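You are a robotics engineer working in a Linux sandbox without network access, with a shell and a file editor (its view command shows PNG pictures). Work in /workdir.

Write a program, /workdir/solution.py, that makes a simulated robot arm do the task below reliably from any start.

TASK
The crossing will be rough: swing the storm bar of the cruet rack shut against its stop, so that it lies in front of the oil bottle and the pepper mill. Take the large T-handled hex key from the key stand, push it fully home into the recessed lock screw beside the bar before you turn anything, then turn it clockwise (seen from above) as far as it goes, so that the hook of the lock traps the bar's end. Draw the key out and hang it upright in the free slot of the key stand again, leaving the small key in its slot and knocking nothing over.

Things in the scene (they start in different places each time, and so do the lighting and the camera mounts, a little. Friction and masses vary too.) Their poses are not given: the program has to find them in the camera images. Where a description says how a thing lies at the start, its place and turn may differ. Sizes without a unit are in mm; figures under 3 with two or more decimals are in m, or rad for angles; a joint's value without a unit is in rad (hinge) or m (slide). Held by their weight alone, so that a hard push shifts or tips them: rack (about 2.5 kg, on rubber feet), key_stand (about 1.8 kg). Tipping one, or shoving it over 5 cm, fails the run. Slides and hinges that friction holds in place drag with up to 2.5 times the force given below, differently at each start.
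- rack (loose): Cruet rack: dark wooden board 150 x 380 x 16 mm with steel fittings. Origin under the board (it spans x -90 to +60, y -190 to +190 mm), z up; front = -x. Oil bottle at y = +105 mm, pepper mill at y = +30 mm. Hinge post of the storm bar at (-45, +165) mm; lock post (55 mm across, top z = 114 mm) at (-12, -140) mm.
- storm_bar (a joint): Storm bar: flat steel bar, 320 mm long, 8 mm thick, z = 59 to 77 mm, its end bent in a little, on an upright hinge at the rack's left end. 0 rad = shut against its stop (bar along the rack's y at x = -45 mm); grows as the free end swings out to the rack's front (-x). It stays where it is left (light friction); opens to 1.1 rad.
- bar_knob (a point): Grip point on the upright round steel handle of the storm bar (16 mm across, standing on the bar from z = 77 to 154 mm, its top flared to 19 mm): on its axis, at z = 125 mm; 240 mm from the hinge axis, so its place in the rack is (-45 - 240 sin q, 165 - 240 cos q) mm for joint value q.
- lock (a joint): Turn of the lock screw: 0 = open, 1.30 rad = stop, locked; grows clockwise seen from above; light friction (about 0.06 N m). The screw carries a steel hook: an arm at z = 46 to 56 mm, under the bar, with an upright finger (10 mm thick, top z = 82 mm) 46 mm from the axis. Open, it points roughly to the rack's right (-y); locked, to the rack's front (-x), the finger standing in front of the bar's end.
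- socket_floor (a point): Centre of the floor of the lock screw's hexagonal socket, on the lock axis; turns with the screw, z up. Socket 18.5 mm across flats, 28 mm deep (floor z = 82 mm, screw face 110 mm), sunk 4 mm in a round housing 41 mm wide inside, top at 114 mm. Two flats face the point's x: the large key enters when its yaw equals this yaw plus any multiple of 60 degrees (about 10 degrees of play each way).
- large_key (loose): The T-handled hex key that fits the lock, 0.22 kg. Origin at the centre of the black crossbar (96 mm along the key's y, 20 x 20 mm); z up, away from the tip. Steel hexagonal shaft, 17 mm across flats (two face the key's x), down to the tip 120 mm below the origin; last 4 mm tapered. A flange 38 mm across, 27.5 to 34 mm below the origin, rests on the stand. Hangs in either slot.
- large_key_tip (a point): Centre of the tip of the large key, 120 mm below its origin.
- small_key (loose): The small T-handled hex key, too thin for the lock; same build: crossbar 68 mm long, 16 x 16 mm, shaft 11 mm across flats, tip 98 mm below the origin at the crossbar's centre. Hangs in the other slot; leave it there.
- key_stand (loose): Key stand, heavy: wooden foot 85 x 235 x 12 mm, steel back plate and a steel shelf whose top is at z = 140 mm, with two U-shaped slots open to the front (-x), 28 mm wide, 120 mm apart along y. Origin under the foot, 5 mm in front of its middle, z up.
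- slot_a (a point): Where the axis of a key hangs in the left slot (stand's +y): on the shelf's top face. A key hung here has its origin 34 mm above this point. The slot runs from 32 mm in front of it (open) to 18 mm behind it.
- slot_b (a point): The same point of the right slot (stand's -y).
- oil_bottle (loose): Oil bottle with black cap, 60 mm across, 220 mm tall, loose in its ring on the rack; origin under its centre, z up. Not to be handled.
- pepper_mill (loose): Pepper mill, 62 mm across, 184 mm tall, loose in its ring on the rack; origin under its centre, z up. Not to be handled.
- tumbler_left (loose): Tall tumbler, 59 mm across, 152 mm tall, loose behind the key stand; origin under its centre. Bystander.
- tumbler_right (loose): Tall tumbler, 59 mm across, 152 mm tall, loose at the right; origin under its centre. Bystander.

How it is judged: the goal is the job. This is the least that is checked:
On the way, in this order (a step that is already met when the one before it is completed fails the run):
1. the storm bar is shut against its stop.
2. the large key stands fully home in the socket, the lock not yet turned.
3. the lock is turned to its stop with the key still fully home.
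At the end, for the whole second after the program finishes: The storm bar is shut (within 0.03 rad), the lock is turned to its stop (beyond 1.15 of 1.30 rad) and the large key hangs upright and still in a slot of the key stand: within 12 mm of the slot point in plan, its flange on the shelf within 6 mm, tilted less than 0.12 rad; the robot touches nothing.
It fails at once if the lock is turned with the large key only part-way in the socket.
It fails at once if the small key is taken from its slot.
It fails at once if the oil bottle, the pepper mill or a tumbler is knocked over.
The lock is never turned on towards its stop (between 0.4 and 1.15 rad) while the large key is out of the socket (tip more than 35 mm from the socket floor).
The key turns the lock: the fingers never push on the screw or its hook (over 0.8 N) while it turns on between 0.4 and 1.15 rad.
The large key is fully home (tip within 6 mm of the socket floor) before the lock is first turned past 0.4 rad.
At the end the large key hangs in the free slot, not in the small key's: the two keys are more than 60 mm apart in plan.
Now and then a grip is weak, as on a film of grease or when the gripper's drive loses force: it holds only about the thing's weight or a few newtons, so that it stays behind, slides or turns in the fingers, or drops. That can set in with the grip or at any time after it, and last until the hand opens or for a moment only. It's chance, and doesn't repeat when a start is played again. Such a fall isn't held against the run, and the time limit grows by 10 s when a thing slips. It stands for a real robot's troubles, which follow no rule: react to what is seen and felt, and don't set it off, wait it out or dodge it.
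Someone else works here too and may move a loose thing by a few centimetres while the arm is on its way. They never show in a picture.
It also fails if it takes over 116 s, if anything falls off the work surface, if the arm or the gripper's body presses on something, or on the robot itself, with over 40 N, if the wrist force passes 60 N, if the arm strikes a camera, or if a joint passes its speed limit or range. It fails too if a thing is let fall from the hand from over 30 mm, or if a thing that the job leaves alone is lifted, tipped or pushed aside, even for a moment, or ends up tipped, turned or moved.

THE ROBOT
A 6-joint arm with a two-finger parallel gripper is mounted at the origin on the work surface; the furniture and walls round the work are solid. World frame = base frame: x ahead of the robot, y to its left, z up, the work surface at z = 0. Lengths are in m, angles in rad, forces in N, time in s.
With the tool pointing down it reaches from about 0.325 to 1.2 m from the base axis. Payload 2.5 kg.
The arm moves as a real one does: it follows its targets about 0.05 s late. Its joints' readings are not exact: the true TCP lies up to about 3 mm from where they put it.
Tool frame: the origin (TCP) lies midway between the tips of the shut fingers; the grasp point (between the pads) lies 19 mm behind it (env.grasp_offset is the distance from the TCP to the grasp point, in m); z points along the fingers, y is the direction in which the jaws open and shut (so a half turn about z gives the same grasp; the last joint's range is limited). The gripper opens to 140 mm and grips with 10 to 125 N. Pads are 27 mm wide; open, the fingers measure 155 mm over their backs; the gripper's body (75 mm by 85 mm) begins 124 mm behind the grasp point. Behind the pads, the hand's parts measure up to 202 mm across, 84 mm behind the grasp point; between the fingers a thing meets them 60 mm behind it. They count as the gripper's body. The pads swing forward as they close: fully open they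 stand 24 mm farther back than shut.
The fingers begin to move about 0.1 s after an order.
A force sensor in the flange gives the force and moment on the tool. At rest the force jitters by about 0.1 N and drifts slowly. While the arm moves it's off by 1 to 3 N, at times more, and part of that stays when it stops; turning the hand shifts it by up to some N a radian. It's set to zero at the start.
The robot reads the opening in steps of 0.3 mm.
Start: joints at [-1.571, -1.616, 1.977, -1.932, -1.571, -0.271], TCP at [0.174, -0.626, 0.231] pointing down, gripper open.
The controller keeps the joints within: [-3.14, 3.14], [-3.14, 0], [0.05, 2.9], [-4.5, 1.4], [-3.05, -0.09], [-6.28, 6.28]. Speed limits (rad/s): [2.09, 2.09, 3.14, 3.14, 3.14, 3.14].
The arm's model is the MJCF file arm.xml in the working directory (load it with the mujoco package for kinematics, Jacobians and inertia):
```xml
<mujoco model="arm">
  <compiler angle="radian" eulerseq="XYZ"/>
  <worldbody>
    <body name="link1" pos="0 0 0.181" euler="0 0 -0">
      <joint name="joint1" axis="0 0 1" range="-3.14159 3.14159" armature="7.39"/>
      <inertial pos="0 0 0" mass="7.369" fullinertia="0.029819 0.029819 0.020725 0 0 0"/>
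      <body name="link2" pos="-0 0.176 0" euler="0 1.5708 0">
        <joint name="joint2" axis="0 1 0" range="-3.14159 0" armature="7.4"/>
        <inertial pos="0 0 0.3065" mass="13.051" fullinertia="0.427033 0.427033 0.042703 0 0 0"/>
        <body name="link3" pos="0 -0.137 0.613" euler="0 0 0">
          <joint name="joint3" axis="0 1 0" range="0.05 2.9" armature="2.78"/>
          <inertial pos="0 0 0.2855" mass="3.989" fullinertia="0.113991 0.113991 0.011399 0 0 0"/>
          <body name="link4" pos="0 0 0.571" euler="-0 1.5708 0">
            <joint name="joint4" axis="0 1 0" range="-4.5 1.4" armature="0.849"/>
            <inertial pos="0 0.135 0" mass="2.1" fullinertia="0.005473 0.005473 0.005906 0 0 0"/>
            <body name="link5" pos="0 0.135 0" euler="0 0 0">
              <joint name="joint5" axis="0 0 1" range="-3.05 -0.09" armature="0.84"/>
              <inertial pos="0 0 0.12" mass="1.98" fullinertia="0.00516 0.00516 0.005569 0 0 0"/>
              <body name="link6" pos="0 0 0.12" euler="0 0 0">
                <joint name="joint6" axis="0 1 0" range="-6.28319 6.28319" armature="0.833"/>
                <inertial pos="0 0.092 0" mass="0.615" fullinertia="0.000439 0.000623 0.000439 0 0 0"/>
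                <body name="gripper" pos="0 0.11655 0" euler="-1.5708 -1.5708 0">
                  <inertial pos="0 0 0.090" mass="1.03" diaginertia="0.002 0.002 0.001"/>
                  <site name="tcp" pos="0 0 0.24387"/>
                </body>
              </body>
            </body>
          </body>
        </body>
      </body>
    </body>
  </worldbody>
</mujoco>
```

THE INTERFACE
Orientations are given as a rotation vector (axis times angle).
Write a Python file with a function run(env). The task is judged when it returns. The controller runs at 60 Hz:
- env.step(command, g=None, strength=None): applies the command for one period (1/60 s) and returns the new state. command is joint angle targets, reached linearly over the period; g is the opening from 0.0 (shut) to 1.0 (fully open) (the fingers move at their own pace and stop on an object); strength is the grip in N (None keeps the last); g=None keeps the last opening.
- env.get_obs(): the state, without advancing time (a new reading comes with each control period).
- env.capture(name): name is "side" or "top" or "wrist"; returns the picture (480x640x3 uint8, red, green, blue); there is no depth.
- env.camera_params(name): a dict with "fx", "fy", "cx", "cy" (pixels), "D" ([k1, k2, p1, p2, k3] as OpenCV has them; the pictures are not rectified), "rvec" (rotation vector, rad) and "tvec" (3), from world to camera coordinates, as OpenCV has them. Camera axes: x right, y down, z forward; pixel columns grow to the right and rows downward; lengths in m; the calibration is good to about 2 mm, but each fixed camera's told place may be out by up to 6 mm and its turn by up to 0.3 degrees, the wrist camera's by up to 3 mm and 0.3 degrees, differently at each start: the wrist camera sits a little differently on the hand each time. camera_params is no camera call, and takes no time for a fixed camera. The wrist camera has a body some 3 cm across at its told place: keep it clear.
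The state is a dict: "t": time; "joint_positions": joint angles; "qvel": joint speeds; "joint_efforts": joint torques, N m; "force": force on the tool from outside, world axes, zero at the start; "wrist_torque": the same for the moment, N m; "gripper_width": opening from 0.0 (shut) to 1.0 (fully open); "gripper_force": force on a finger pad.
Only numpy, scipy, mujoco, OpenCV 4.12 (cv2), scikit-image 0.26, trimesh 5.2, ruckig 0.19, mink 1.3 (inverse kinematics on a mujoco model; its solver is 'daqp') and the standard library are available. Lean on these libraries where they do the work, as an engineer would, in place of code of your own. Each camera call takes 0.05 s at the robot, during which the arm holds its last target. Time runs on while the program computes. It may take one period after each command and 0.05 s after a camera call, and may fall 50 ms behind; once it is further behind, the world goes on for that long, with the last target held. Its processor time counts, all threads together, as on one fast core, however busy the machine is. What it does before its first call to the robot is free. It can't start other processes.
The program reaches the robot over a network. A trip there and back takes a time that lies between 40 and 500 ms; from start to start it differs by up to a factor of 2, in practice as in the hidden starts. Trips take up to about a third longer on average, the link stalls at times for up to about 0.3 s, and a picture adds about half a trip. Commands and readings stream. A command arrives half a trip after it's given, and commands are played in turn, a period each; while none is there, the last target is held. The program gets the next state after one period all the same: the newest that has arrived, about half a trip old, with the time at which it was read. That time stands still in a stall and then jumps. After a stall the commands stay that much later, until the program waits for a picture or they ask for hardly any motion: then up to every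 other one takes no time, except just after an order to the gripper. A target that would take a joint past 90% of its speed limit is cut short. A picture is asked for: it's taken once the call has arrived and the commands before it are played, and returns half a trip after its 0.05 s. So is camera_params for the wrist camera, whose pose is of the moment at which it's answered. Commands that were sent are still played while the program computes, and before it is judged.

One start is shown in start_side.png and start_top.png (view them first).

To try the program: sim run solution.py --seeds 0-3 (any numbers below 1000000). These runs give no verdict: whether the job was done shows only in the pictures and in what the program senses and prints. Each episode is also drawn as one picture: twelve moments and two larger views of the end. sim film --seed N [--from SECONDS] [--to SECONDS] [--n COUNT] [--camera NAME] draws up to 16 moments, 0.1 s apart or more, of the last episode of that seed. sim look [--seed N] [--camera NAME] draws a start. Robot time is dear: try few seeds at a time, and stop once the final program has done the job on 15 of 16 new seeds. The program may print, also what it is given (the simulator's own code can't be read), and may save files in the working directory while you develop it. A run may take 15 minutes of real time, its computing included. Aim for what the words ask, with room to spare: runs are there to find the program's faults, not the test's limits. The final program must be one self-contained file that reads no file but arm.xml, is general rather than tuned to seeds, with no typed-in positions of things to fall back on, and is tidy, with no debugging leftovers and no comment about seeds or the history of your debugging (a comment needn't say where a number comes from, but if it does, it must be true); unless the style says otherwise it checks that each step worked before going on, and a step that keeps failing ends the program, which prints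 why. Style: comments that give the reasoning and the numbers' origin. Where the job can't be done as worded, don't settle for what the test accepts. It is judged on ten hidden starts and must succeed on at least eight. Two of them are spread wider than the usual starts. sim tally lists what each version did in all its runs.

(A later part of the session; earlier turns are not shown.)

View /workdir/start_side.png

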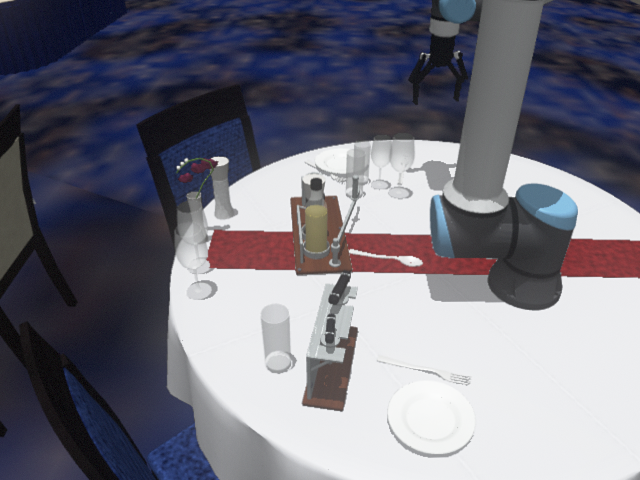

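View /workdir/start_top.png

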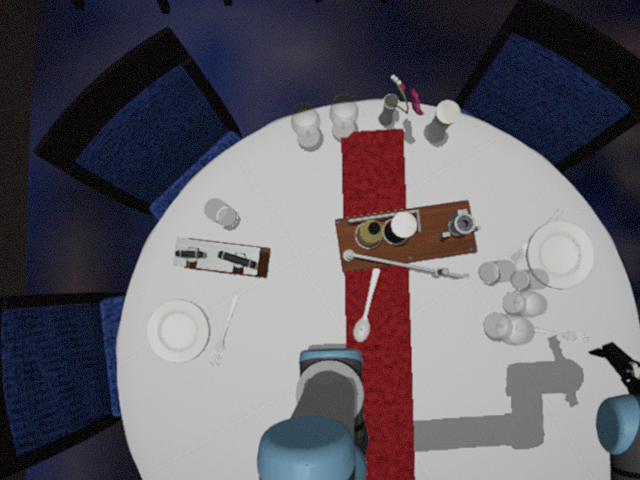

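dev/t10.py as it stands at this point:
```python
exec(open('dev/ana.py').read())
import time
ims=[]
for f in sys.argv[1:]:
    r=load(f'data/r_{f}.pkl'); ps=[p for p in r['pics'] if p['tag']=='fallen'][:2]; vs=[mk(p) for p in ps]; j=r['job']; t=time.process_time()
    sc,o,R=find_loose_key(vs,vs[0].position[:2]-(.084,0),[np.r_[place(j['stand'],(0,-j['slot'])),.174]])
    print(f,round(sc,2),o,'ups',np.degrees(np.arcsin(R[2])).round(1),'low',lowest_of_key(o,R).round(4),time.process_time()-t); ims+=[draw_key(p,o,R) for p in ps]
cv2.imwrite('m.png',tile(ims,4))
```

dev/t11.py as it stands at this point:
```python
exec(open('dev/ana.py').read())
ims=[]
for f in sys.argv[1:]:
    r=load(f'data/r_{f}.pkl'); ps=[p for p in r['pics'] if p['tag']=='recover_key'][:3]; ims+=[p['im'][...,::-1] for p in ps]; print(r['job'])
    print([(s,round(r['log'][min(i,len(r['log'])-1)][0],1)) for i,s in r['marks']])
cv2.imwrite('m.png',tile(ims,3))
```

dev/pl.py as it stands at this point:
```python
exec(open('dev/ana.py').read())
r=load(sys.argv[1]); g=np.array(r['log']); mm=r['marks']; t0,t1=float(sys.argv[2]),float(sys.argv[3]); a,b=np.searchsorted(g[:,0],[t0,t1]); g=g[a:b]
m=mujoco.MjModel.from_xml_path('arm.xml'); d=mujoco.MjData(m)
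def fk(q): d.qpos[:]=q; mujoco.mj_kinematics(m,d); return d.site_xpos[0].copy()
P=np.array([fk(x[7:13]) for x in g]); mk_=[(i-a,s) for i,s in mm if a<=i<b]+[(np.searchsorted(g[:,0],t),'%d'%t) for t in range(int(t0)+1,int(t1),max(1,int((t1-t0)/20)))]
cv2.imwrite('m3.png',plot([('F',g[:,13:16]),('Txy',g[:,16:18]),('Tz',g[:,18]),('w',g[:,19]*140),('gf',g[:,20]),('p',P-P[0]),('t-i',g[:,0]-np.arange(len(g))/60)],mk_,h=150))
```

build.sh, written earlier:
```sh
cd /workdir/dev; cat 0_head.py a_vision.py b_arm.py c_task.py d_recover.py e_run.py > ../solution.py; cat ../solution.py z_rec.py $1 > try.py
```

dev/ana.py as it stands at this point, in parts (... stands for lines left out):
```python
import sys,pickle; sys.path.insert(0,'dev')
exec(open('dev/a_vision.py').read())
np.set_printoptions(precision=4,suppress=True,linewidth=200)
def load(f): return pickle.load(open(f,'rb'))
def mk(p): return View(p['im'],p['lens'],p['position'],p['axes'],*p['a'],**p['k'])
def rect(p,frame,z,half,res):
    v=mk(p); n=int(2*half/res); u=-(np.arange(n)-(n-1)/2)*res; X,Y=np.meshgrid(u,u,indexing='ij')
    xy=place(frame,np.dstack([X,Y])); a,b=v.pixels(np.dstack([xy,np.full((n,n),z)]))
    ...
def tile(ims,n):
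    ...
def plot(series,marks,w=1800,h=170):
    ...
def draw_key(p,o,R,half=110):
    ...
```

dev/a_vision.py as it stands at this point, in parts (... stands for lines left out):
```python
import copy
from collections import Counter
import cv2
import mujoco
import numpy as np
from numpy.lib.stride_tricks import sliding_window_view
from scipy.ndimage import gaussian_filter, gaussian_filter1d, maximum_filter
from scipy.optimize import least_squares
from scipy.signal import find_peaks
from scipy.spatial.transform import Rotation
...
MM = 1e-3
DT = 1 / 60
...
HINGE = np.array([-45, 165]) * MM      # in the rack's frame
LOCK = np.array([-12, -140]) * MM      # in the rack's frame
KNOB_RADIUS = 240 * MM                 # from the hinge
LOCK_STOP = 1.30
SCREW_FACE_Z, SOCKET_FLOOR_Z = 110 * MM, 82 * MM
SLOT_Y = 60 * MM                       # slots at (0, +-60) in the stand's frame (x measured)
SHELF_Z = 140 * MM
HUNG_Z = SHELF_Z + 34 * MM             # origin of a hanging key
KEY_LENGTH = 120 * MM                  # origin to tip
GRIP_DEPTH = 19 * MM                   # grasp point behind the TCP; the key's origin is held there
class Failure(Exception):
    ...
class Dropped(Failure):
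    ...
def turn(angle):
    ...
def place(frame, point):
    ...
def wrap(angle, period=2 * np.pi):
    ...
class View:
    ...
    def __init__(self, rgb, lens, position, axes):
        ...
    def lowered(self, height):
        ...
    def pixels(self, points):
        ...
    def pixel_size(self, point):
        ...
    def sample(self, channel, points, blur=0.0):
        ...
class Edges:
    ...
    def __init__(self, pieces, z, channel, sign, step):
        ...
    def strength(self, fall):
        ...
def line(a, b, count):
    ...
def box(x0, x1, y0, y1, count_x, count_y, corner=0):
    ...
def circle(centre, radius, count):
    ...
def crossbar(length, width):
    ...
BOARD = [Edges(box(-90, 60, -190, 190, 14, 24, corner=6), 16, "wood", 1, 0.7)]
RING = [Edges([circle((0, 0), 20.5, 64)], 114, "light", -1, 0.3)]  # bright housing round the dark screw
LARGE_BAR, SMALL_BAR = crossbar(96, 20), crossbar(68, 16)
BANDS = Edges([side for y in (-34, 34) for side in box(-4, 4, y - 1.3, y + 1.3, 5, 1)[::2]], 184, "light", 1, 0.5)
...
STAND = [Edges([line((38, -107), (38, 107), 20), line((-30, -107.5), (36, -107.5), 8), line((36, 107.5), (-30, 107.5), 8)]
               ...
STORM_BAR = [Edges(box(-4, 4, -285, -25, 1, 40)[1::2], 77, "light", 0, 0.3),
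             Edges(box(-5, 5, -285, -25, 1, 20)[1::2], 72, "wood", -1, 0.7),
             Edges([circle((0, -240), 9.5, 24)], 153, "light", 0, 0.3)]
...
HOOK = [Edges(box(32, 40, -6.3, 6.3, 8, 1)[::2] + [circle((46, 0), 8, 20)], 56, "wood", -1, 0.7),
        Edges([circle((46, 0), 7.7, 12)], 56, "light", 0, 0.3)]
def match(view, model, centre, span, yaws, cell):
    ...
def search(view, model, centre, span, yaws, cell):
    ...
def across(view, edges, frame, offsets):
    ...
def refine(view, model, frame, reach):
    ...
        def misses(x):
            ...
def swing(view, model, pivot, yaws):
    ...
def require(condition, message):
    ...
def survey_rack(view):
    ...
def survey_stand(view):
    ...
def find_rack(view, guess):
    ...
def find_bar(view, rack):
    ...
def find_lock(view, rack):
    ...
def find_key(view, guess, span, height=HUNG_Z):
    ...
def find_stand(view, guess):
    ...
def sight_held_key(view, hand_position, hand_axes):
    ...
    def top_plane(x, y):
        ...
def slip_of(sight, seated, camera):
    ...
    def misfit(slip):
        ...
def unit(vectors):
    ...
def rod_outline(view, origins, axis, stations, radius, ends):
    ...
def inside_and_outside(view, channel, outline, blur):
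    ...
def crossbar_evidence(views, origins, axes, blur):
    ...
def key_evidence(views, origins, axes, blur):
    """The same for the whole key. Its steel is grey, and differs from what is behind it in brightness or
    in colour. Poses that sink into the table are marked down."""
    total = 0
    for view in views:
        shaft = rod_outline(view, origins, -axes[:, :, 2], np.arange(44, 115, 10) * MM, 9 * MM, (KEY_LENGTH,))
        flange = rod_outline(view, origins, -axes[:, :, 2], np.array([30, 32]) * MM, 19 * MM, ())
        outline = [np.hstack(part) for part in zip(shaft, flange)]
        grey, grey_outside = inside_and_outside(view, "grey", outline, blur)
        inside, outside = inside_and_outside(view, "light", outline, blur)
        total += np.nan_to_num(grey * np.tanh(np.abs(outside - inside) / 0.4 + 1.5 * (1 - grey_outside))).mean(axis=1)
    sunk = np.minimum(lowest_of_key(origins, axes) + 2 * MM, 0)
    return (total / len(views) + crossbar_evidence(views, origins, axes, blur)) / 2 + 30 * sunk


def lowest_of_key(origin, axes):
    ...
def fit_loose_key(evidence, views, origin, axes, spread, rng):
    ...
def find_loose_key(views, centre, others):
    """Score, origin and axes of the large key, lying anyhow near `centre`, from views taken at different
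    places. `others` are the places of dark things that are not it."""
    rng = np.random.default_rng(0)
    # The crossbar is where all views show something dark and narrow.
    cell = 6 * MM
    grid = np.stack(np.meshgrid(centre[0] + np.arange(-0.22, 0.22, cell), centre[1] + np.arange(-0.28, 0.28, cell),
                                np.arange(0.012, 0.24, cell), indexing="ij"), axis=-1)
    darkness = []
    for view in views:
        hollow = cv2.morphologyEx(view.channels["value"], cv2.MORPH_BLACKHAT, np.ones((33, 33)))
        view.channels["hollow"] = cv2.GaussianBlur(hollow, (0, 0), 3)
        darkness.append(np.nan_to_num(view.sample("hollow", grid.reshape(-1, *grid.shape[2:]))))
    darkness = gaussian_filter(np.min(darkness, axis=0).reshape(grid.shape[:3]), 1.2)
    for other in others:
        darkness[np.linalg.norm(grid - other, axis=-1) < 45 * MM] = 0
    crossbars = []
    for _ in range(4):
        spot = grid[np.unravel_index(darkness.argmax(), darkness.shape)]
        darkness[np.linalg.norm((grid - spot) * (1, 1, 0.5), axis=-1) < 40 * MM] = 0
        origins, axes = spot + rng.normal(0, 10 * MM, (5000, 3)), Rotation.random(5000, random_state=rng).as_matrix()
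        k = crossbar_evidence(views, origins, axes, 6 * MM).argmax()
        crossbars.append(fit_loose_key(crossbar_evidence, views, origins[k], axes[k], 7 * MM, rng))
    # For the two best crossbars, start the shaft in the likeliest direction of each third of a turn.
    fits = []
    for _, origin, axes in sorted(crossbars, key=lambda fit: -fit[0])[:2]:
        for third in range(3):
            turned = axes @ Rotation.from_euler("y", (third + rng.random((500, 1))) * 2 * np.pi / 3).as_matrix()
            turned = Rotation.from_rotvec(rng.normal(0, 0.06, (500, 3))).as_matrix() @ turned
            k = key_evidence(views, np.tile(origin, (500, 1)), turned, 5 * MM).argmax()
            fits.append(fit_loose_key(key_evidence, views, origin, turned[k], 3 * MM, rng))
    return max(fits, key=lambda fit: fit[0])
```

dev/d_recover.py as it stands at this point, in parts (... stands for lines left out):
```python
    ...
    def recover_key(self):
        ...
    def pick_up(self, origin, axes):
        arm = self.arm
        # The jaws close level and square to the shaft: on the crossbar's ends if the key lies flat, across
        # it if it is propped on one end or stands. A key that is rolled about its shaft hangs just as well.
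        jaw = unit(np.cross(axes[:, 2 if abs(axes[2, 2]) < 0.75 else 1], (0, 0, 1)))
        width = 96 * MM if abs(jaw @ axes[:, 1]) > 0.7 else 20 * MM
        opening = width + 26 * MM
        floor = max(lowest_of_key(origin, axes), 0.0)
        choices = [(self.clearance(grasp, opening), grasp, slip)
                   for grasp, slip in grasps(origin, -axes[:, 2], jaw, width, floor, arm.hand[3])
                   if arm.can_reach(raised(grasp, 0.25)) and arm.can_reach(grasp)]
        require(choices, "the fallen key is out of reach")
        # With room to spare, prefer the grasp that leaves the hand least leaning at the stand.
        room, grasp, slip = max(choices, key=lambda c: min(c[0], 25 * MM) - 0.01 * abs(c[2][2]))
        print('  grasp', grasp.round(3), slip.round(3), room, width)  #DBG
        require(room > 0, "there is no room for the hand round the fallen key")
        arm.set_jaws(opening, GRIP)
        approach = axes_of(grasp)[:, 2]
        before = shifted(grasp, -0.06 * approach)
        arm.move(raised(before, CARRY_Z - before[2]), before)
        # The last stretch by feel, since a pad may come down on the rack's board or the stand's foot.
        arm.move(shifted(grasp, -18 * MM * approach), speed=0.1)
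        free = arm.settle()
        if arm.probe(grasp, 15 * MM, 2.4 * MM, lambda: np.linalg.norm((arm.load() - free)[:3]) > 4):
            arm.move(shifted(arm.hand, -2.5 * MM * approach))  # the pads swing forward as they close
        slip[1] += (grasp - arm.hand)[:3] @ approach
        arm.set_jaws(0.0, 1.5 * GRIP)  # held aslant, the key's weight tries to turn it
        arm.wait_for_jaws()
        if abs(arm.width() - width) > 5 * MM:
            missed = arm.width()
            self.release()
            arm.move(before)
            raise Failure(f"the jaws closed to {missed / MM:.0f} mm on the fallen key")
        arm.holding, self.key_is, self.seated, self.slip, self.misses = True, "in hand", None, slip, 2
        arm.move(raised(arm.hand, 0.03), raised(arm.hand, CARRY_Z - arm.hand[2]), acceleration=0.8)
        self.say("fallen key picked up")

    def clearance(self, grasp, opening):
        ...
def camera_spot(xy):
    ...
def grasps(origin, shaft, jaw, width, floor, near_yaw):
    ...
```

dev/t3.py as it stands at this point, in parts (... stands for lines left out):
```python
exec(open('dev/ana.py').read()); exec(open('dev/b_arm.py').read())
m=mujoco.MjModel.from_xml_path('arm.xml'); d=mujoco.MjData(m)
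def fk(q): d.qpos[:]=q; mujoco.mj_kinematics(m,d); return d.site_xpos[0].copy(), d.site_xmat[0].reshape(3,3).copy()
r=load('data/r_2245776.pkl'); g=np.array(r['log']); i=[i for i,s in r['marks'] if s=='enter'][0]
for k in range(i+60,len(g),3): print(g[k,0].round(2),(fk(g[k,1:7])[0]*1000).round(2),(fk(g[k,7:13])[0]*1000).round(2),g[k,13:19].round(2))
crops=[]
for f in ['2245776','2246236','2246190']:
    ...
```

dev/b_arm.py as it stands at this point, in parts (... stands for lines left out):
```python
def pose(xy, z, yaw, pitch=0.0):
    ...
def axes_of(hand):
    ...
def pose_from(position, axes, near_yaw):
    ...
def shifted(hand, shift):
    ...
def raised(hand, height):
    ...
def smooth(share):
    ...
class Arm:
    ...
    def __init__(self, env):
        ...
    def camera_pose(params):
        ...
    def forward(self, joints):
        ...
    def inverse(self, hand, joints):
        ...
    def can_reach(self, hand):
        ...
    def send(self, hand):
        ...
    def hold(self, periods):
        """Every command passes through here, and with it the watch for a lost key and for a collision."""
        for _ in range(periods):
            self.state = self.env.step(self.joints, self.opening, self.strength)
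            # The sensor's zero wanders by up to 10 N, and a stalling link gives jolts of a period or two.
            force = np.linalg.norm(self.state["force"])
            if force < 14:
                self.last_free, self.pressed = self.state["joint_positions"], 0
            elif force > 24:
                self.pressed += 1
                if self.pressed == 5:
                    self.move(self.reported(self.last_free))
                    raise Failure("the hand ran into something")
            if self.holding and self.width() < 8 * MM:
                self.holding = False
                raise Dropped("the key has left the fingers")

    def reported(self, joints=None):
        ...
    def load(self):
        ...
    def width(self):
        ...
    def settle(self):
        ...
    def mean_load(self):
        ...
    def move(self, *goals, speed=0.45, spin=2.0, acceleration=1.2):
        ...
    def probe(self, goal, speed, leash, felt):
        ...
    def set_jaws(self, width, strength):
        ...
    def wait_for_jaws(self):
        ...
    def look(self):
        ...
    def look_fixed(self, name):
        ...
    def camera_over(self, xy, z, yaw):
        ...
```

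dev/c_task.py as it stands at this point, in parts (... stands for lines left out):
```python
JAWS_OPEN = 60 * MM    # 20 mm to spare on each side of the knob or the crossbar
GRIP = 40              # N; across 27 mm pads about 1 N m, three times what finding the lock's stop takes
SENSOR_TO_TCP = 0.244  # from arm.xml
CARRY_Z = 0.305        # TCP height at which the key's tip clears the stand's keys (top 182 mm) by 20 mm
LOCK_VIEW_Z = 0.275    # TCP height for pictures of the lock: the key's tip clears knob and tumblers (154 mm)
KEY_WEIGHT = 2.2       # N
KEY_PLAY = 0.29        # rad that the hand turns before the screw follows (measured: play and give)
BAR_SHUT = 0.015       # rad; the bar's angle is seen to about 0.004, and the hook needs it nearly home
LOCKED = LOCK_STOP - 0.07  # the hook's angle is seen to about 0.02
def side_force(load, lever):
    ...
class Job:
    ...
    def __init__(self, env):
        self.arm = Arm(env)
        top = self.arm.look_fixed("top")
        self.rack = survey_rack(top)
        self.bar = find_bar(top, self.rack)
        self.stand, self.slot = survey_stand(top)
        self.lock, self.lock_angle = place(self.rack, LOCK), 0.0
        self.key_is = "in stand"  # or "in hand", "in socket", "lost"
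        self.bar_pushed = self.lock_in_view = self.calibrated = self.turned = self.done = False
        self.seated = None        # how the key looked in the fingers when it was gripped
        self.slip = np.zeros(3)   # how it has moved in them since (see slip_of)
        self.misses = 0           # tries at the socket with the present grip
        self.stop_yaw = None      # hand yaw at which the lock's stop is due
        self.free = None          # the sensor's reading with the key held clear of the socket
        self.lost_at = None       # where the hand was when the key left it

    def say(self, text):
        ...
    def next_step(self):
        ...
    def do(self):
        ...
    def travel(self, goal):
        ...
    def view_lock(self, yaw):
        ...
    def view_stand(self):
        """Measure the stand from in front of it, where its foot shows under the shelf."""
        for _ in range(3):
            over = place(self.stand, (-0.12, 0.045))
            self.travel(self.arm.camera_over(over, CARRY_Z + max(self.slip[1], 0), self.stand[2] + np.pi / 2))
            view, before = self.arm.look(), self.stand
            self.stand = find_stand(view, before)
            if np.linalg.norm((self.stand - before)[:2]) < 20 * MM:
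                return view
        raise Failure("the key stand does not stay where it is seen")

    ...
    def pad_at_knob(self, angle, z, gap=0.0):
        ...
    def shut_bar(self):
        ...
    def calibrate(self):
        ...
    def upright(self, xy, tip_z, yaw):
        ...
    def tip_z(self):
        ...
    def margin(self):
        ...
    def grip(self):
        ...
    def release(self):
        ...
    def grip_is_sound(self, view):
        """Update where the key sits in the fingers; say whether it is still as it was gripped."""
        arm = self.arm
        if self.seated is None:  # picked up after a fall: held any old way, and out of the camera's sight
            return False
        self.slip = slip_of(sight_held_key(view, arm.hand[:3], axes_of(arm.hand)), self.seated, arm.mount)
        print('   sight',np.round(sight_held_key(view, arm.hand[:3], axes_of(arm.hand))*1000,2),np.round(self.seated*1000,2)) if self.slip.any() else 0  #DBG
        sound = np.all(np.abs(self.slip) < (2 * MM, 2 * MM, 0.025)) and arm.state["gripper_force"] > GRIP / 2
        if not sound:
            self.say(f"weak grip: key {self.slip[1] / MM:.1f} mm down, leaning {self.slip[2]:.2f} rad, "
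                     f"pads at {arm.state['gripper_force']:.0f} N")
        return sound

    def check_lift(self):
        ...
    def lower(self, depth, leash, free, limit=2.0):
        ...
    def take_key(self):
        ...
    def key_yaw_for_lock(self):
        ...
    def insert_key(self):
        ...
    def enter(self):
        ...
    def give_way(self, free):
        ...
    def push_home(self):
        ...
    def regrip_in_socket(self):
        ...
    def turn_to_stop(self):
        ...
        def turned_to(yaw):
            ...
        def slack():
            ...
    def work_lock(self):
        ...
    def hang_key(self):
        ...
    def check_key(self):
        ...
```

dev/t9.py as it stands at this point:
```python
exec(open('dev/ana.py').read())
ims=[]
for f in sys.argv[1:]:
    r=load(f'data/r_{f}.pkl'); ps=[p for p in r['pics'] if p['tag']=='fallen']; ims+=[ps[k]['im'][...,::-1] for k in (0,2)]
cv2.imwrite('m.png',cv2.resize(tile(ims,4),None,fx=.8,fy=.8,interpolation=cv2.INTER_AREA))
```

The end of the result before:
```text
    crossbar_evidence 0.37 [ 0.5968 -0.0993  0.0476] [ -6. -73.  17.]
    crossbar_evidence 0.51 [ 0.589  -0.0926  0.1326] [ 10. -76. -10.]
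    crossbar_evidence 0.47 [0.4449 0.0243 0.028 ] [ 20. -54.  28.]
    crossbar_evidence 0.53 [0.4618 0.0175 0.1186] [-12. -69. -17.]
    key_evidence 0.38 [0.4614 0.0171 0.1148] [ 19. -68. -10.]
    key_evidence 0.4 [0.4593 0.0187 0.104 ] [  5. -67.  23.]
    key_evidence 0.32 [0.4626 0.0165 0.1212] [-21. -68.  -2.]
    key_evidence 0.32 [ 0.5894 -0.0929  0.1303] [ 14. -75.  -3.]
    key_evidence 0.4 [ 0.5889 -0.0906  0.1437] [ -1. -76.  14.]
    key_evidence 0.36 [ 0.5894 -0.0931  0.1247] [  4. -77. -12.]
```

```bash
cd /workdir; python - <<'E'
s=open('dev/a_vision.py').read()
s=s.replace('''    sunk = np.minimum(lowest_of_key(origins, axes) + 2 * MM, 0)
    return (total / len(views) + crossbar_evidence(views, origins, axes, blur)) / 2 + 30 * sunk''','''    lowest = lowest_of_key(origins, axes)
    unlikely = 30 * np.maximum(-lowest - 2 * MM, 0) + 3 * np.clip(lowest, 0, 15 * MM)
    return (total / len(views) + crossbar_evidence(views, origins, axes, blur)) / 2 - unlikely''').replace("Poses that sink into the table are marked down.","Poses that sink into the table are marked down, and a little those that float above it.")
s=s.replace("# For the two best crossbars","# For the three best crossbars").replace("key=lambda fit: -fit[0])[:2]","key=lambda fit: -fit[0])[:3]").replace("rng.normal(0, 0.06, (500, 3))","rng.normal(0, 0.1, (500, 3))").replace("origin, turned[k], 3 * MM, rng","origin, turned[k], 5 * MM, rng")
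open('dev/a_vision.py','w').write(s)
E
OMP_NUM_THREADS=1 python dev/t10.py 2551548 2551561 2551621 2551615 2555887; sh dev/build.sh x_drop.py; sim run dev/try.py --seeds 14-17
```

```text
2551548 0.44 [0.4492 0.0146 0.0429] ups [ 24.5 -53.2 -25.6] low -0.0007 0.5756943949999999
2551561 0.8 [ 0.5812 -0.1314  0.0215] ups [71.  17.8  6.4] low -0.0014 0.55858572
2551621 0.7 [ 0.5704 -0.0424  0.0482] ups [-15.6  65.   19. ] low 0.0001 0.5555215740000001
2551615 0.65 [ 0.519  -0.137   0.1105] ups [23.  -9.1 65.1] low 0.0006 0.5261584690000003
2555887 0.61 [ 0.6105 -0.3403  0.0191] ups [89.3 -0.6  0.4] low -0.0001 0.495706373
seed 14: ran (104.66 s, 6.46 s of it while the program computed)
  peaks (forces smoothed over 0.04 s; joint_speed as a share of its limit): {'wrist_N': 34.7, 'joint_speed': 0.7}
  printed:
    inject hang_key [136]
    data/r_2636246.pkl
     12.7 s  bar shut (0.002 rad)
     27.0 s  key taken
     37.6 s  key home (floor felt +0.5 mm from its height)
     41.7 s  stop felt
     46.4 s  locked (hook 1.30 rad, bar 0.002 rad)
     49.5 s  hang_key: the key's bands cannot be seen between the fingers
     50.2 s  hang_key: the key's bands cannot be seen between the fingers
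     50.2 s  hang_key: the key has left the fingers
      loose 0.54 [0.3933 0.3592 0.0218] [-79.9   9.2   4.1] 0.0006
      grasp [ 0.395  0.344  0.006 -1.457 -0.75 ] [ 0.    -0.003  0.75 ] 0.022463216336497917 0.096
     62.4 s  recover_key: the hand ran into something
      loose 0.54 [0.3932 0.3591 0.0223] [80.5 -8.7  3.7] 0.0013
      grasp [ 0.395  0.344  0.007 -1.456 -0.753] [ 0.    -0.002  0.753] 0.022738471240709806 0.096
     75.8 s  recover_key: the hand ran into something
      loose 0.54 [0.3932 0.3591 0.0218] [79.4 -9.6  4.5] 0.0005
      grasp [0.395 0.344 0.006 1.685 0.746] [ 0.    -0.003 -0.746] 0.02234714959149268 0.096
     89.5 s  recover_key: the hand ran into something
      loose 0.54 [0.393  0.3593 0.0207] [81.1 -8.6  2.3] 0.0004
      grasp [ 0.395  0.345  0.006 -1.453 -0.765] [ 0.    -0.001  0.765] 0.023774772383350556 0.096
    103.1 s  recover_key: the hand ran into something
    Giving up: recover_key failed four times, last because the hand ran into something
seed 15: ran (90.77 s, 2.4 s of it while the program computed)
  peaks (forces smoothed over 0.04 s; joint_speed as a share of its limit): {'wrist_N': 14.55, 'joint_speed': 0.69}
  printed:
    inject insert_key [84]
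    data/r_2636254.pkl
     10.8 s  bar shut (0.002 rad)
     23.7 s  key taken
     25.7 s  insert_key: the key has left the fingers
      loose 0.73 [ 0.4419 -0.2209  0.0218] [83.2  5.1  4.5] 0.0004
      grasp [ 0.445 -0.206  0.006 -1.775  0.746] [ 0.    -0.003 -0.746] 0.019976323232647742 0.096
     39.3 s  fallen key picked up
     61.3 s  key taken
     70.8 s  key home (floor felt +0.3 mm from its height)
     74.7 s  stop felt
     79.0 s  locked (hook 1.30 rad, bar 0.002 rad)
     89.3 s  key hung (0.5 mm from the slot's point)
seed 16: ran (76.78 s, 6.39 s of it while the program computed)
  peaks (forces smoothed over 0.04 s; joint_speed as a share of its limit): {'wrist_N': 12.82, 'joint_speed': 0.69}
  printed:
    inject hang_key [145]
    data/r_2636268.pkl
     13.4 s  bar shut (0.002 rad)
     27.4 s  key taken
     38.0 s  key home (floor felt +0.6 mm from its height)
     42.0 s  stop felt
     46.7 s  locked (hook 1.30 rad, bar 0.002 rad)
     50.4 s  hang_key: the key has left the fingers
      loose 0.27 [0.4231 0.443  0.177 ] [14.  58.6 27.5] 0.1163
     56.5 s  recover_key: the fallen key cannot be found
      loose 0.3 [0.415  0.4623 0.1328] [ 4.3 84.7  3.1] 0.081
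     62.5 s  recover_key: the fallen key cannot be found
      loose 0.33 [0.4272 0.4257 0.1371] [-5.6 27.5 61.8] 0.0298
     68.5 s  recover_key: the fallen key cannot be found
      loose 0.29 [0.4238 0.4435 0.1853] [13.3 62.6 23.5] 0.1318
     74.4 s  recover_key: the fallen key cannot be found
    Giving up: recover_key failed four times, last because the fallen key cannot be found
seed 17: ran (85.7 s, 2.1 s of it while the program computed)
  peaks (forces smoothed over 0.04 s; joint_speed as a share of its limit): {'wrist_N': 15.02, 'joint_speed': 0.7}
  printed:
    inject hang_key [118]
    data/r_2636263.pkl
     14.8 s  bar shut (0.002 rad)
     29.3 s  key taken
     41.0 s  key home (floor felt +0.4 mm from its height)
     45.1 s  stop felt
     50.0 s  locked (hook 1.29 rad, bar 0.002 rad)
     52.7 s  hang_key: the key has left the fingers
      loose 0.72 [0.3067 0.4109 0.0264] [-77.  -12.5   3.4] 0.0056
      grasp [0.315 0.399 0.011 2.163 0.756] [ 0.    -0.002 -0.756] 0.12371857067623547 0.096
     68.5 s  fallen key picked up
     84.3 s  key hung (2.5 mm from the slot's point)
seed 14 drawn, picture: /workdir/pics/film_28_14.png
seed 15 drawn, picture: /workdir/pics/film_28_15.png
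seed 16 drawn, picture: /workdir/pics/film_28_16.png
seed 17 drawn, picture: /workdir/pics/film_28_17.png
4 run
```

```bash
cd /workdir; python dev/t11.py 2636246 2636268 2636263 >/dev/null; python dev/pl.py data/r_2636246.pkl 55 64; sim film --seed 14 --from 58 --to 63 --n 8 --camera side
```

View /workdir/m.png

View /workdir/m3.png

```text
picture: /workdir/pics/part_2_14.png
```

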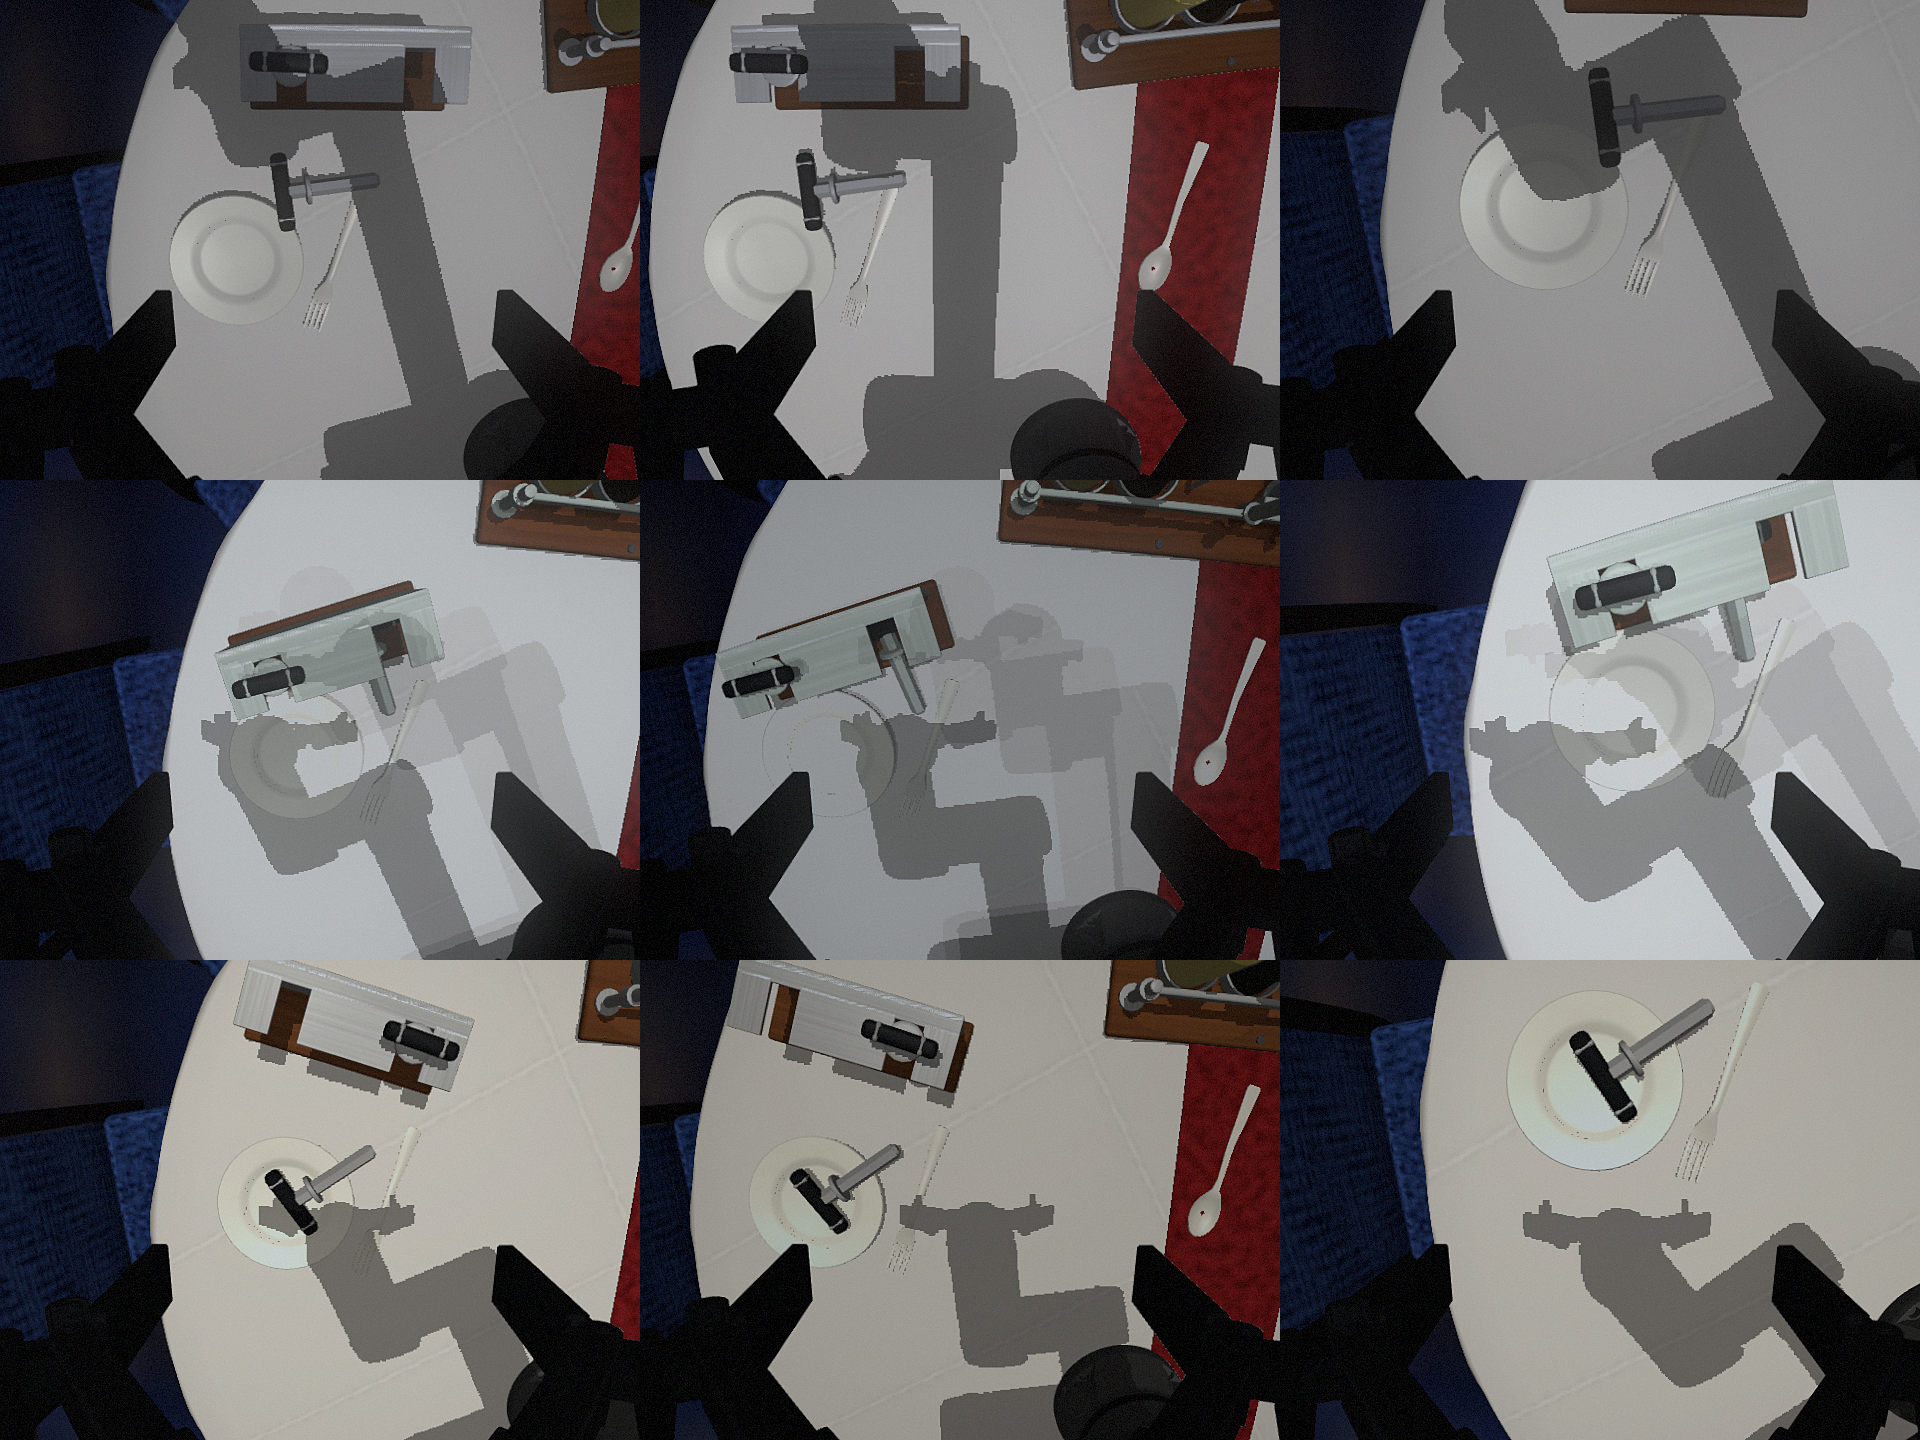

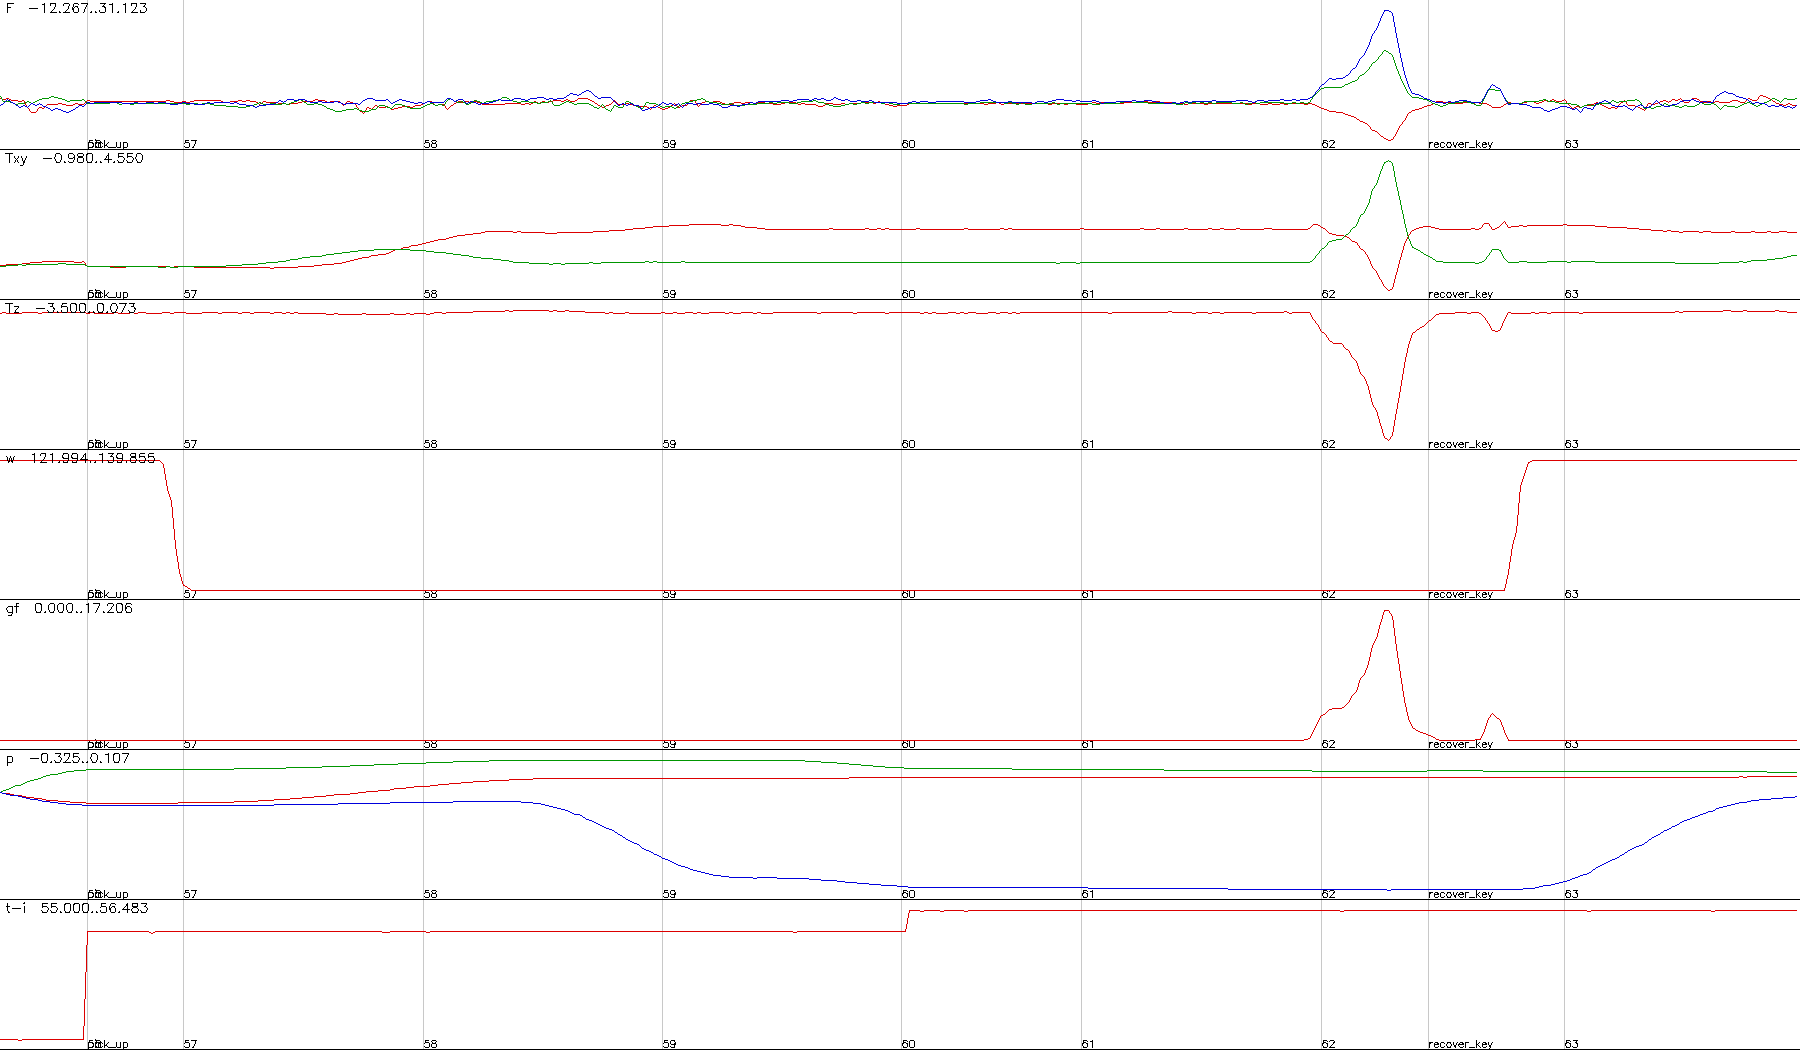

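```bash
cd /workdir; python - <<'E'
s=open('dev/d_recover.py').read()
s=s.replace("grasp, 15 * MM, 2.4 * MM, lambda: np.linalg.norm((arm.load() - free)[:3]) > 4","grasp, 12 * MM, 1.5 * MM, lambda: np.linalg.norm((arm.load() - free)[:3]) > 2.5").replace("-18 * MM * approach","-15 * MM * approach").replace("the rack's board or the stand's foot","the rack's board or a plate's rim")
open('dev/d_recover.py','w').write(s)
s=open('dev/b_arm.py').read()
s=s.replace("self.pressed == 5","self.pressed == 8")
open('dev/b_arm.py','w').write(s)
s=open('dev/c_task.py').read()
s=s.replace('''        self.slip = slip_of(sight_held_key(view, arm.hand[:3], axes_of(arm.hand)), self.seated, arm.mount)
''','''        try:
            self.slip = slip_of(sight_held_key(view, arm.hand[:3], axes_of(arm.hand)), self.seated, arm.mount)
        except Failure:
            arm.settle()  # if the key is falling out just now, the jaws' closing tells it
            raise
''')
open('dev/c_task.py','w').write(s)
E
cat > dev/stats.py <<'E'
exec(open('dev/ana.py').read())
from collections import defaultdict
S=defaultdict(list)
for f in sys.argv[1:]:
    try: r=load(f)
    except Exception: continue
    g=np.array(r['log']); M=r['marks']+[(len(g),'end')]; pk={}
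    for (i,s),(j,_) in zip(M,M[1:]):
        if j>i+3: F=np.linalg.norm(gaussian_filter1d(g[i:j,13:16],1.5,axis=0)-g[i,13:16],axis=1).max(); pk[s]=max(pk.get(s,0),round(F))
    sc=r['scores']
    for s in sc: S[(s[1],s[0],r['pics'][s[2]]['tag'],r['pics'][s[2]]['fn'])].append(s[3])
    rk=np.array([s[4][:2] for s in sc if s[1] in('survey_rack','find_rack') and s[0]=='refine']); st=np.array([s[4][:2] for s in sc if s[1]=='find_stand' and s[0]=='refine']).reshape(-1,2)
    print(f[7:],'rack',rk[-1].round(2),np.linalg.norm(np.diff(rk,axis=0),axis=1).max().round(3),'stand',st[-1:].round(2),np.linalg.norm(np.diff(st,axis=0),axis=1).round(3),len(st),{k[:6]:v for k,v in pk.items()})
for k,v in sorted(S.items()):
    if k[1]!='search' or 'survey' in k[0]: print(k,len(v),np.sort(v)[:3].round(2),np.median(v).round(2))
E
mkdir -p old; mv data/r_* old/; sh dev/build.sh; sim run dev/try.py --seeds 18-25 | grep -v "peaks\|drawn"; python dev/stats.py data/r_*.pkl old/r_26*.pkl
```

```text
seed 18: ran (52.01 s, 0.76 s of it while the program computed)
  printed:
    data/r_2664253.pkl
     11.6 s  bar shut (0.002 rad)
     24.4 s  key taken
     33.1 s  key home (floor felt +0.3 mm from its height)
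     36.8 s  stop felt
     40.8 s  locked (hook 1.29 rad, bar 0.002 rad)
     50.6 s  key hung (1.4 mm from the slot's point)
seed 19: ran (52.96 s, 0.69 s of it while the program computed)
  printed:
    data/r_2664292.pkl
     12.1 s  bar shut (-0.002 rad)
     24.9 s  key taken
     33.7 s  key home (floor felt +0.5 mm from its height)
     37.5 s  stop felt
     41.6 s  locked (hook 1.30 rad, bar 0.002 rad)
     51.6 s  key hung (1.1 mm from the slot's point)
seed 20: ran (58.83 s, 0.76 s of it while the program computed)
  printed:
    data/r_2664250.pkl
     13.1 s  bar shut (0.002 rad)
     26.8 s  key taken
     37.4 s  key home (floor felt +0.5 mm from its height)
     41.4 s  stop felt
     46.1 s  locked (hook 1.30 rad, bar -0.002 rad)
     57.4 s  key hung (0.4 mm from the slot's point)
seed 21: ran (56.73 s, 0.69 s of it while the program computed)
  printed:
    data/r_2664250.pkl
     14.0 s  bar shut (-0.002 rad)
     27.4 s  key taken
     36.7 s  key home (floor felt +0.6 mm from its height)
     40.5 s  stop felt
     44.9 s  locked (hook 1.29 rad, bar 0.002 rad)
     55.3 s  key hung (1.1 mm from the slot's point)
seed 22: ran (72.15 s, 0.7 s of it while the program computed)
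  printed:
    data/r_2676260.pkl
     14.6 s  bar shut (-0.002 rad)
     29.1 s  key taken
       sight [ 34.1 -32.8  19. ] [ 33.45 -34.15  19.2 ]
       sight [ 34.4 -32.3  21.4] [ 33.45 -34.15  19.2 ]
     34.0 s  weak grip: key 3.1 mm down, leaning -0.01 rad, pads at 39 N
       sight [ 34.45 -32.3   19.3 ] [ 33.45 -34.15  19.2 ]
     42.2 s  key home (floor felt +1.1 mm from its height)
     46.3 s  stop felt
       sight [ 34.5  -32.35  20.2 ] [ 33.45 -34.15  19.2 ]
     48.6 s  weak grip: key 3.0 mm down, leaning -0.01 rad, pads at 39 N
     49.3 s  work_lock: the key did not come along
     54.7 s  key home (floor felt +0.1 mm from its height)
     59.1 s  locked (hook 1.30 rad, bar 0.002 rad)
     70.7 s  key hung (0.8 mm from the slot's point)
seed 23: ran (60.42 s, 0.74 s of it while the program computed)
  printed:
    data/r_2677384.pkl
     13.8 s  bar shut (0.002 rad)
     27.6 s  key taken
     38.5 s  key home (floor felt +0.5 mm from its height)
     42.6 s  stop felt
     47.4 s  locked (hook 1.29 rad, bar 0.002 rad)
     59.0 s  key hung (1.4 mm from the slot's point)
seed 24: ran (59.19 s, 0.87 s of it while the program computed)
  printed:
    data/r_2677525.pkl
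     14.6 s  bar shut (0.002 rad)
     28.4 s  key taken
     38.3 s  key home (floor felt +0.5 mm from its height)
     42.3 s  stop felt
     46.9 s  locked (hook 1.30 rad, bar 0.002 rad)
     57.8 s  key hung (0.3 mm from the slot's point)
seed 25: ran (54.68 s, 0.68 s of it while the program computed)
  printed:
    data/r_2677528.pkl
     11.2 s  bar shut (0.002 rad)
     24.9 s  key taken
     34.5 s  key home (floor felt +0.5 mm from its height)
     38.4 s  stop felt
     42.8 s  locked (hook 1.30 rad, bar 0.002 rad)
     53.3 s  key hung (0.6 mm from the slot's point)
8 run
2664250.pkl rack [ 0.69 -0.07] 0.013 stand [[0.54 0.25]] [0.] 2 {'shut_b': 4, 'calibr': 4, 'take_k': 4, 'check_': 2, 'insert': 4, 'enter': 1, 'push_h': 13, 'turn_t': 3, 'hang_k': 18}
2664253.pkl rack [ 0.62 -0.04] 0.008 stand [[0.56 0.32]] [0.001] 2 {'shut_b': 8, 'calibr': 5, 'take_k': 4, 'check_': 2, 'insert': 5, 'enter': 1, 'push_h': 16, 'turn_t': 2, 'hang_k': 18}
2664292.pkl rack [ 0.61 -0.12] 0.014 stand [[0.49 0.22]] [0.001] 2 {'shut_b': 4, 'calibr': 2, 'take_k': 4, 'check_': 3, 'insert': 4, 'enter': 1, 'push_h': 15, 'turn_t': 2, 'hang_k': 19}
2676260.pkl rack [ 0.55 -0.11] 0.002 stand [[0.49 0.35]] [0.] 2 {'shut_b': 5, 'calibr': 4, 'take_k': 5, 'check_': 3, 'insert': 5, 'enter': 3, 'push_h': 15, 'turn_t': 6, 'regrip': 4, 'hang_k': 17}
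2677384.pkl rack [ 0.65 -0.05] 0.004 stand [[0.47 0.28]] [0.001] 2 {'shut_b': 5, 'calibr': 8, 'take_k': 5, 'check_': 2, 'insert': 6, 'enter': 1, 'push_h': 14, 'turn_t': 5, 'hang_k': 18}
2677525.pkl rack [ 0.58 -0.12] 0.017 stand [[0.51 0.22]] [0.001] 2 {'shut_b': 4, 'calibr': 5, 'take_k': 3, 'check_': 2, 'insert': 5, 'enter': 1, 'push_h': 14, 'turn_t': 3, 'hang_k': 18}
2677528.pkl rack [ 0.62 -0.16] 0.008 stand [[0.57 0.26]] [0.001] 2 {'shut_b': 5, 'calibr': 2, 'take_k': 4, 'check_': 3, 'insert': 9, 'enter': 1, 'push_h': 14, 'turn_t': 2, 'hang_k': 18}
600015.pkl rack [ 0.62 -0.1 ] 0.006 stand [[0.51 0.25]] [0.002 0.002 0.001] 4 {'shut_b': 5, 'calibr': 4, 'take_k': 5, 'check_': 4, 'insert': 5, 'recove': 10, 'pick_u': 6, 'hang_k': 17, 'enter': 1, 'push_h': 14, 'turn_t': 3}
636246.pkl rack [ 0.63 -0.14] 0.01 stand [[0.53 0.28]] [0.001 0.   ] 3 {'shut_b': 4, 'calibr': 2, 'take_k': 3, 'check_': 3, 'insert': 4, 'enter': 1, 'push_h': 14, 'turn_t': 2, 'hang_k': 4, 'recove': 31, 'pick_u': 36}
636254.pkl rack [ 0.63 -0.11] 0.01 stand [[0.58 0.24]] [0.001 0.001 0.001] 4 {'shut_b': 4, 'calibr': 4, 'take_k': 5, 'check_': 2, 'insert': 5, 'recove': 5, 'pick_u': 5, 'hang_k': 16, 'enter': 1, 'push_h': 14, 'turn_t': 3}
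636263.pkl rack [ 0.59 -0.13] 0.009 stand [[0.51 0.34]] [0.001] 2 {'shut_b': 5, 'calibr': 3, 'take_k': 4, 'check_': 3, 'insert': 4, 'enter': 1, 'push_h': 15, 'turn_t': 3, 'hang_k': 15, 'recove': 3, 'pick_u': 13}
636268.pkl rack [0.65 0.01] 0.006 stand [[0.44 0.38]] [0.] 2 {'shut_b': 5, 'calibr': 6, 'take_k': 4, 'check_': 3, 'insert': 5, 'enter': 1, 'push_h': 16, 'turn_t': 4, 'hang_k': 7, 'recove': 7}
('find_bar', 'swing', 'calibrate', 'view_lock') 1 [0.28] 0.28
('find_bar', 'swing', 'check_lift', 'view_lock') 12 [0.81 0.82 0.82] 0.83
('find_bar', 'swing', 'insert_key', 'view_lock') 12 [0.78 0.8  0.82] 0.84
('find_bar', 'swing', 'shut_bar', 'shut_bar') 13 [0.64 0.65 0.65] 0.67
('find_bar', 'swing', 'shut_bar', 'view_lock') 12 [0.79 0.82 0.83] 0.85
('find_bar', 'swing', 'start', '__init__') 12 [0.66 0.68 0.72] 0.74
('find_key', 'refine', 'check_key', 'check_key') 10 [0.87 0.9  0.92] 0.92
('find_key', 'refine', 'regrip_in_socket', 'regrip_in_socket') 1 [0.9] 0.9
('find_key', 'refine', 'take_key', 'take_key') 28 [0.83 0.83 0.83] 0.97
('find_key', 'refine', 'take_key', 'view_stand') 14 [0.85 0.85 0.85] 0.9
('find_key', 'swing', 'check_key', 'check_key') 10 [0.97 1.   1.  ] 1.0
('find_key', 'swing', 'regrip_in_socket', 'regrip_in_socket') 1 [1.] 1.0
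('find_key', 'swing', 'take_key', 'take_key') 28 [0.74 0.75 0.78] 1.0
('find_key', 'swing', 'take_key', 'view_stand') 14 [1. 1. 1.] 1.0
('find_lock', 'refine', 'calibrate', 'view_lock') 12 [1. 1. 1.] 1.0
('find_lock', 'refine', 'check_lift', 'view_lock') 12 [1. 1. 1.] 1.0
('find_lock', 'refine', 'insert_key', 'view_lock') 12 [1. 1. 1.] 1.0
('find_lock', 'refine', 'shut_bar', 'view_lock') 12 [0.97 0.98 1.  ] 1.0
('find_lock', 'swing', 'calibrate', 'view_lock') 12 [0.54 0.56 0.62] 0.64
('find_lock', 'swing', 'check_lift', 'view_lock') 12 [0.63 0.65 0.66] 0.67
('find_lock', 'swing', 'insert_key', 'view_lock') 12 [0.6  0.61 0.61] 0.63
('find_lock', 'swing', 'shut_bar', 'view_lock') 12 [0.51 0.59 0.62] 0.63
('find_rack', 'refine', 'calibrate', 'view_lock') 12 [0.41 0.41 0.41] 0.42
('find_rack', 'refine', 'check_lift', 'view_lock') 12 [0.62 0.62 0.63] 0.63
('find_rack', 'refine', 'insert_key', 'insert_key') 12 [0.53 0.53 0.54] 0.54
('find_rack', 'refine', 'insert_key', 'view_lock') 12 [0.55 0.57 0.57] 0.58
('find_rack', 'refine', 'shut_bar', 'shut_bar') 13 [0.53 0.54 0.57] 0.59
('find_rack', 'refine', 'shut_bar', 'view_lock') 12 [0.7  0.72 0.74] 0.75
('find_stand', 'refine', 'hang_key', 'view_stand') 15 [0.75 0.79 0.8 ] 0.88
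('find_stand', 'refine', 'take_key', 'view_stand') 14 [0.72 0.76 0.76] 0.86
('survey_rack', 'refine', 'start', '__init__') 12 [0.71 0.74 0.74] 0.76
('survey_rack', 'search', 'start', '__init__') 12 [0.66 0.67 0.69] 0.71
```

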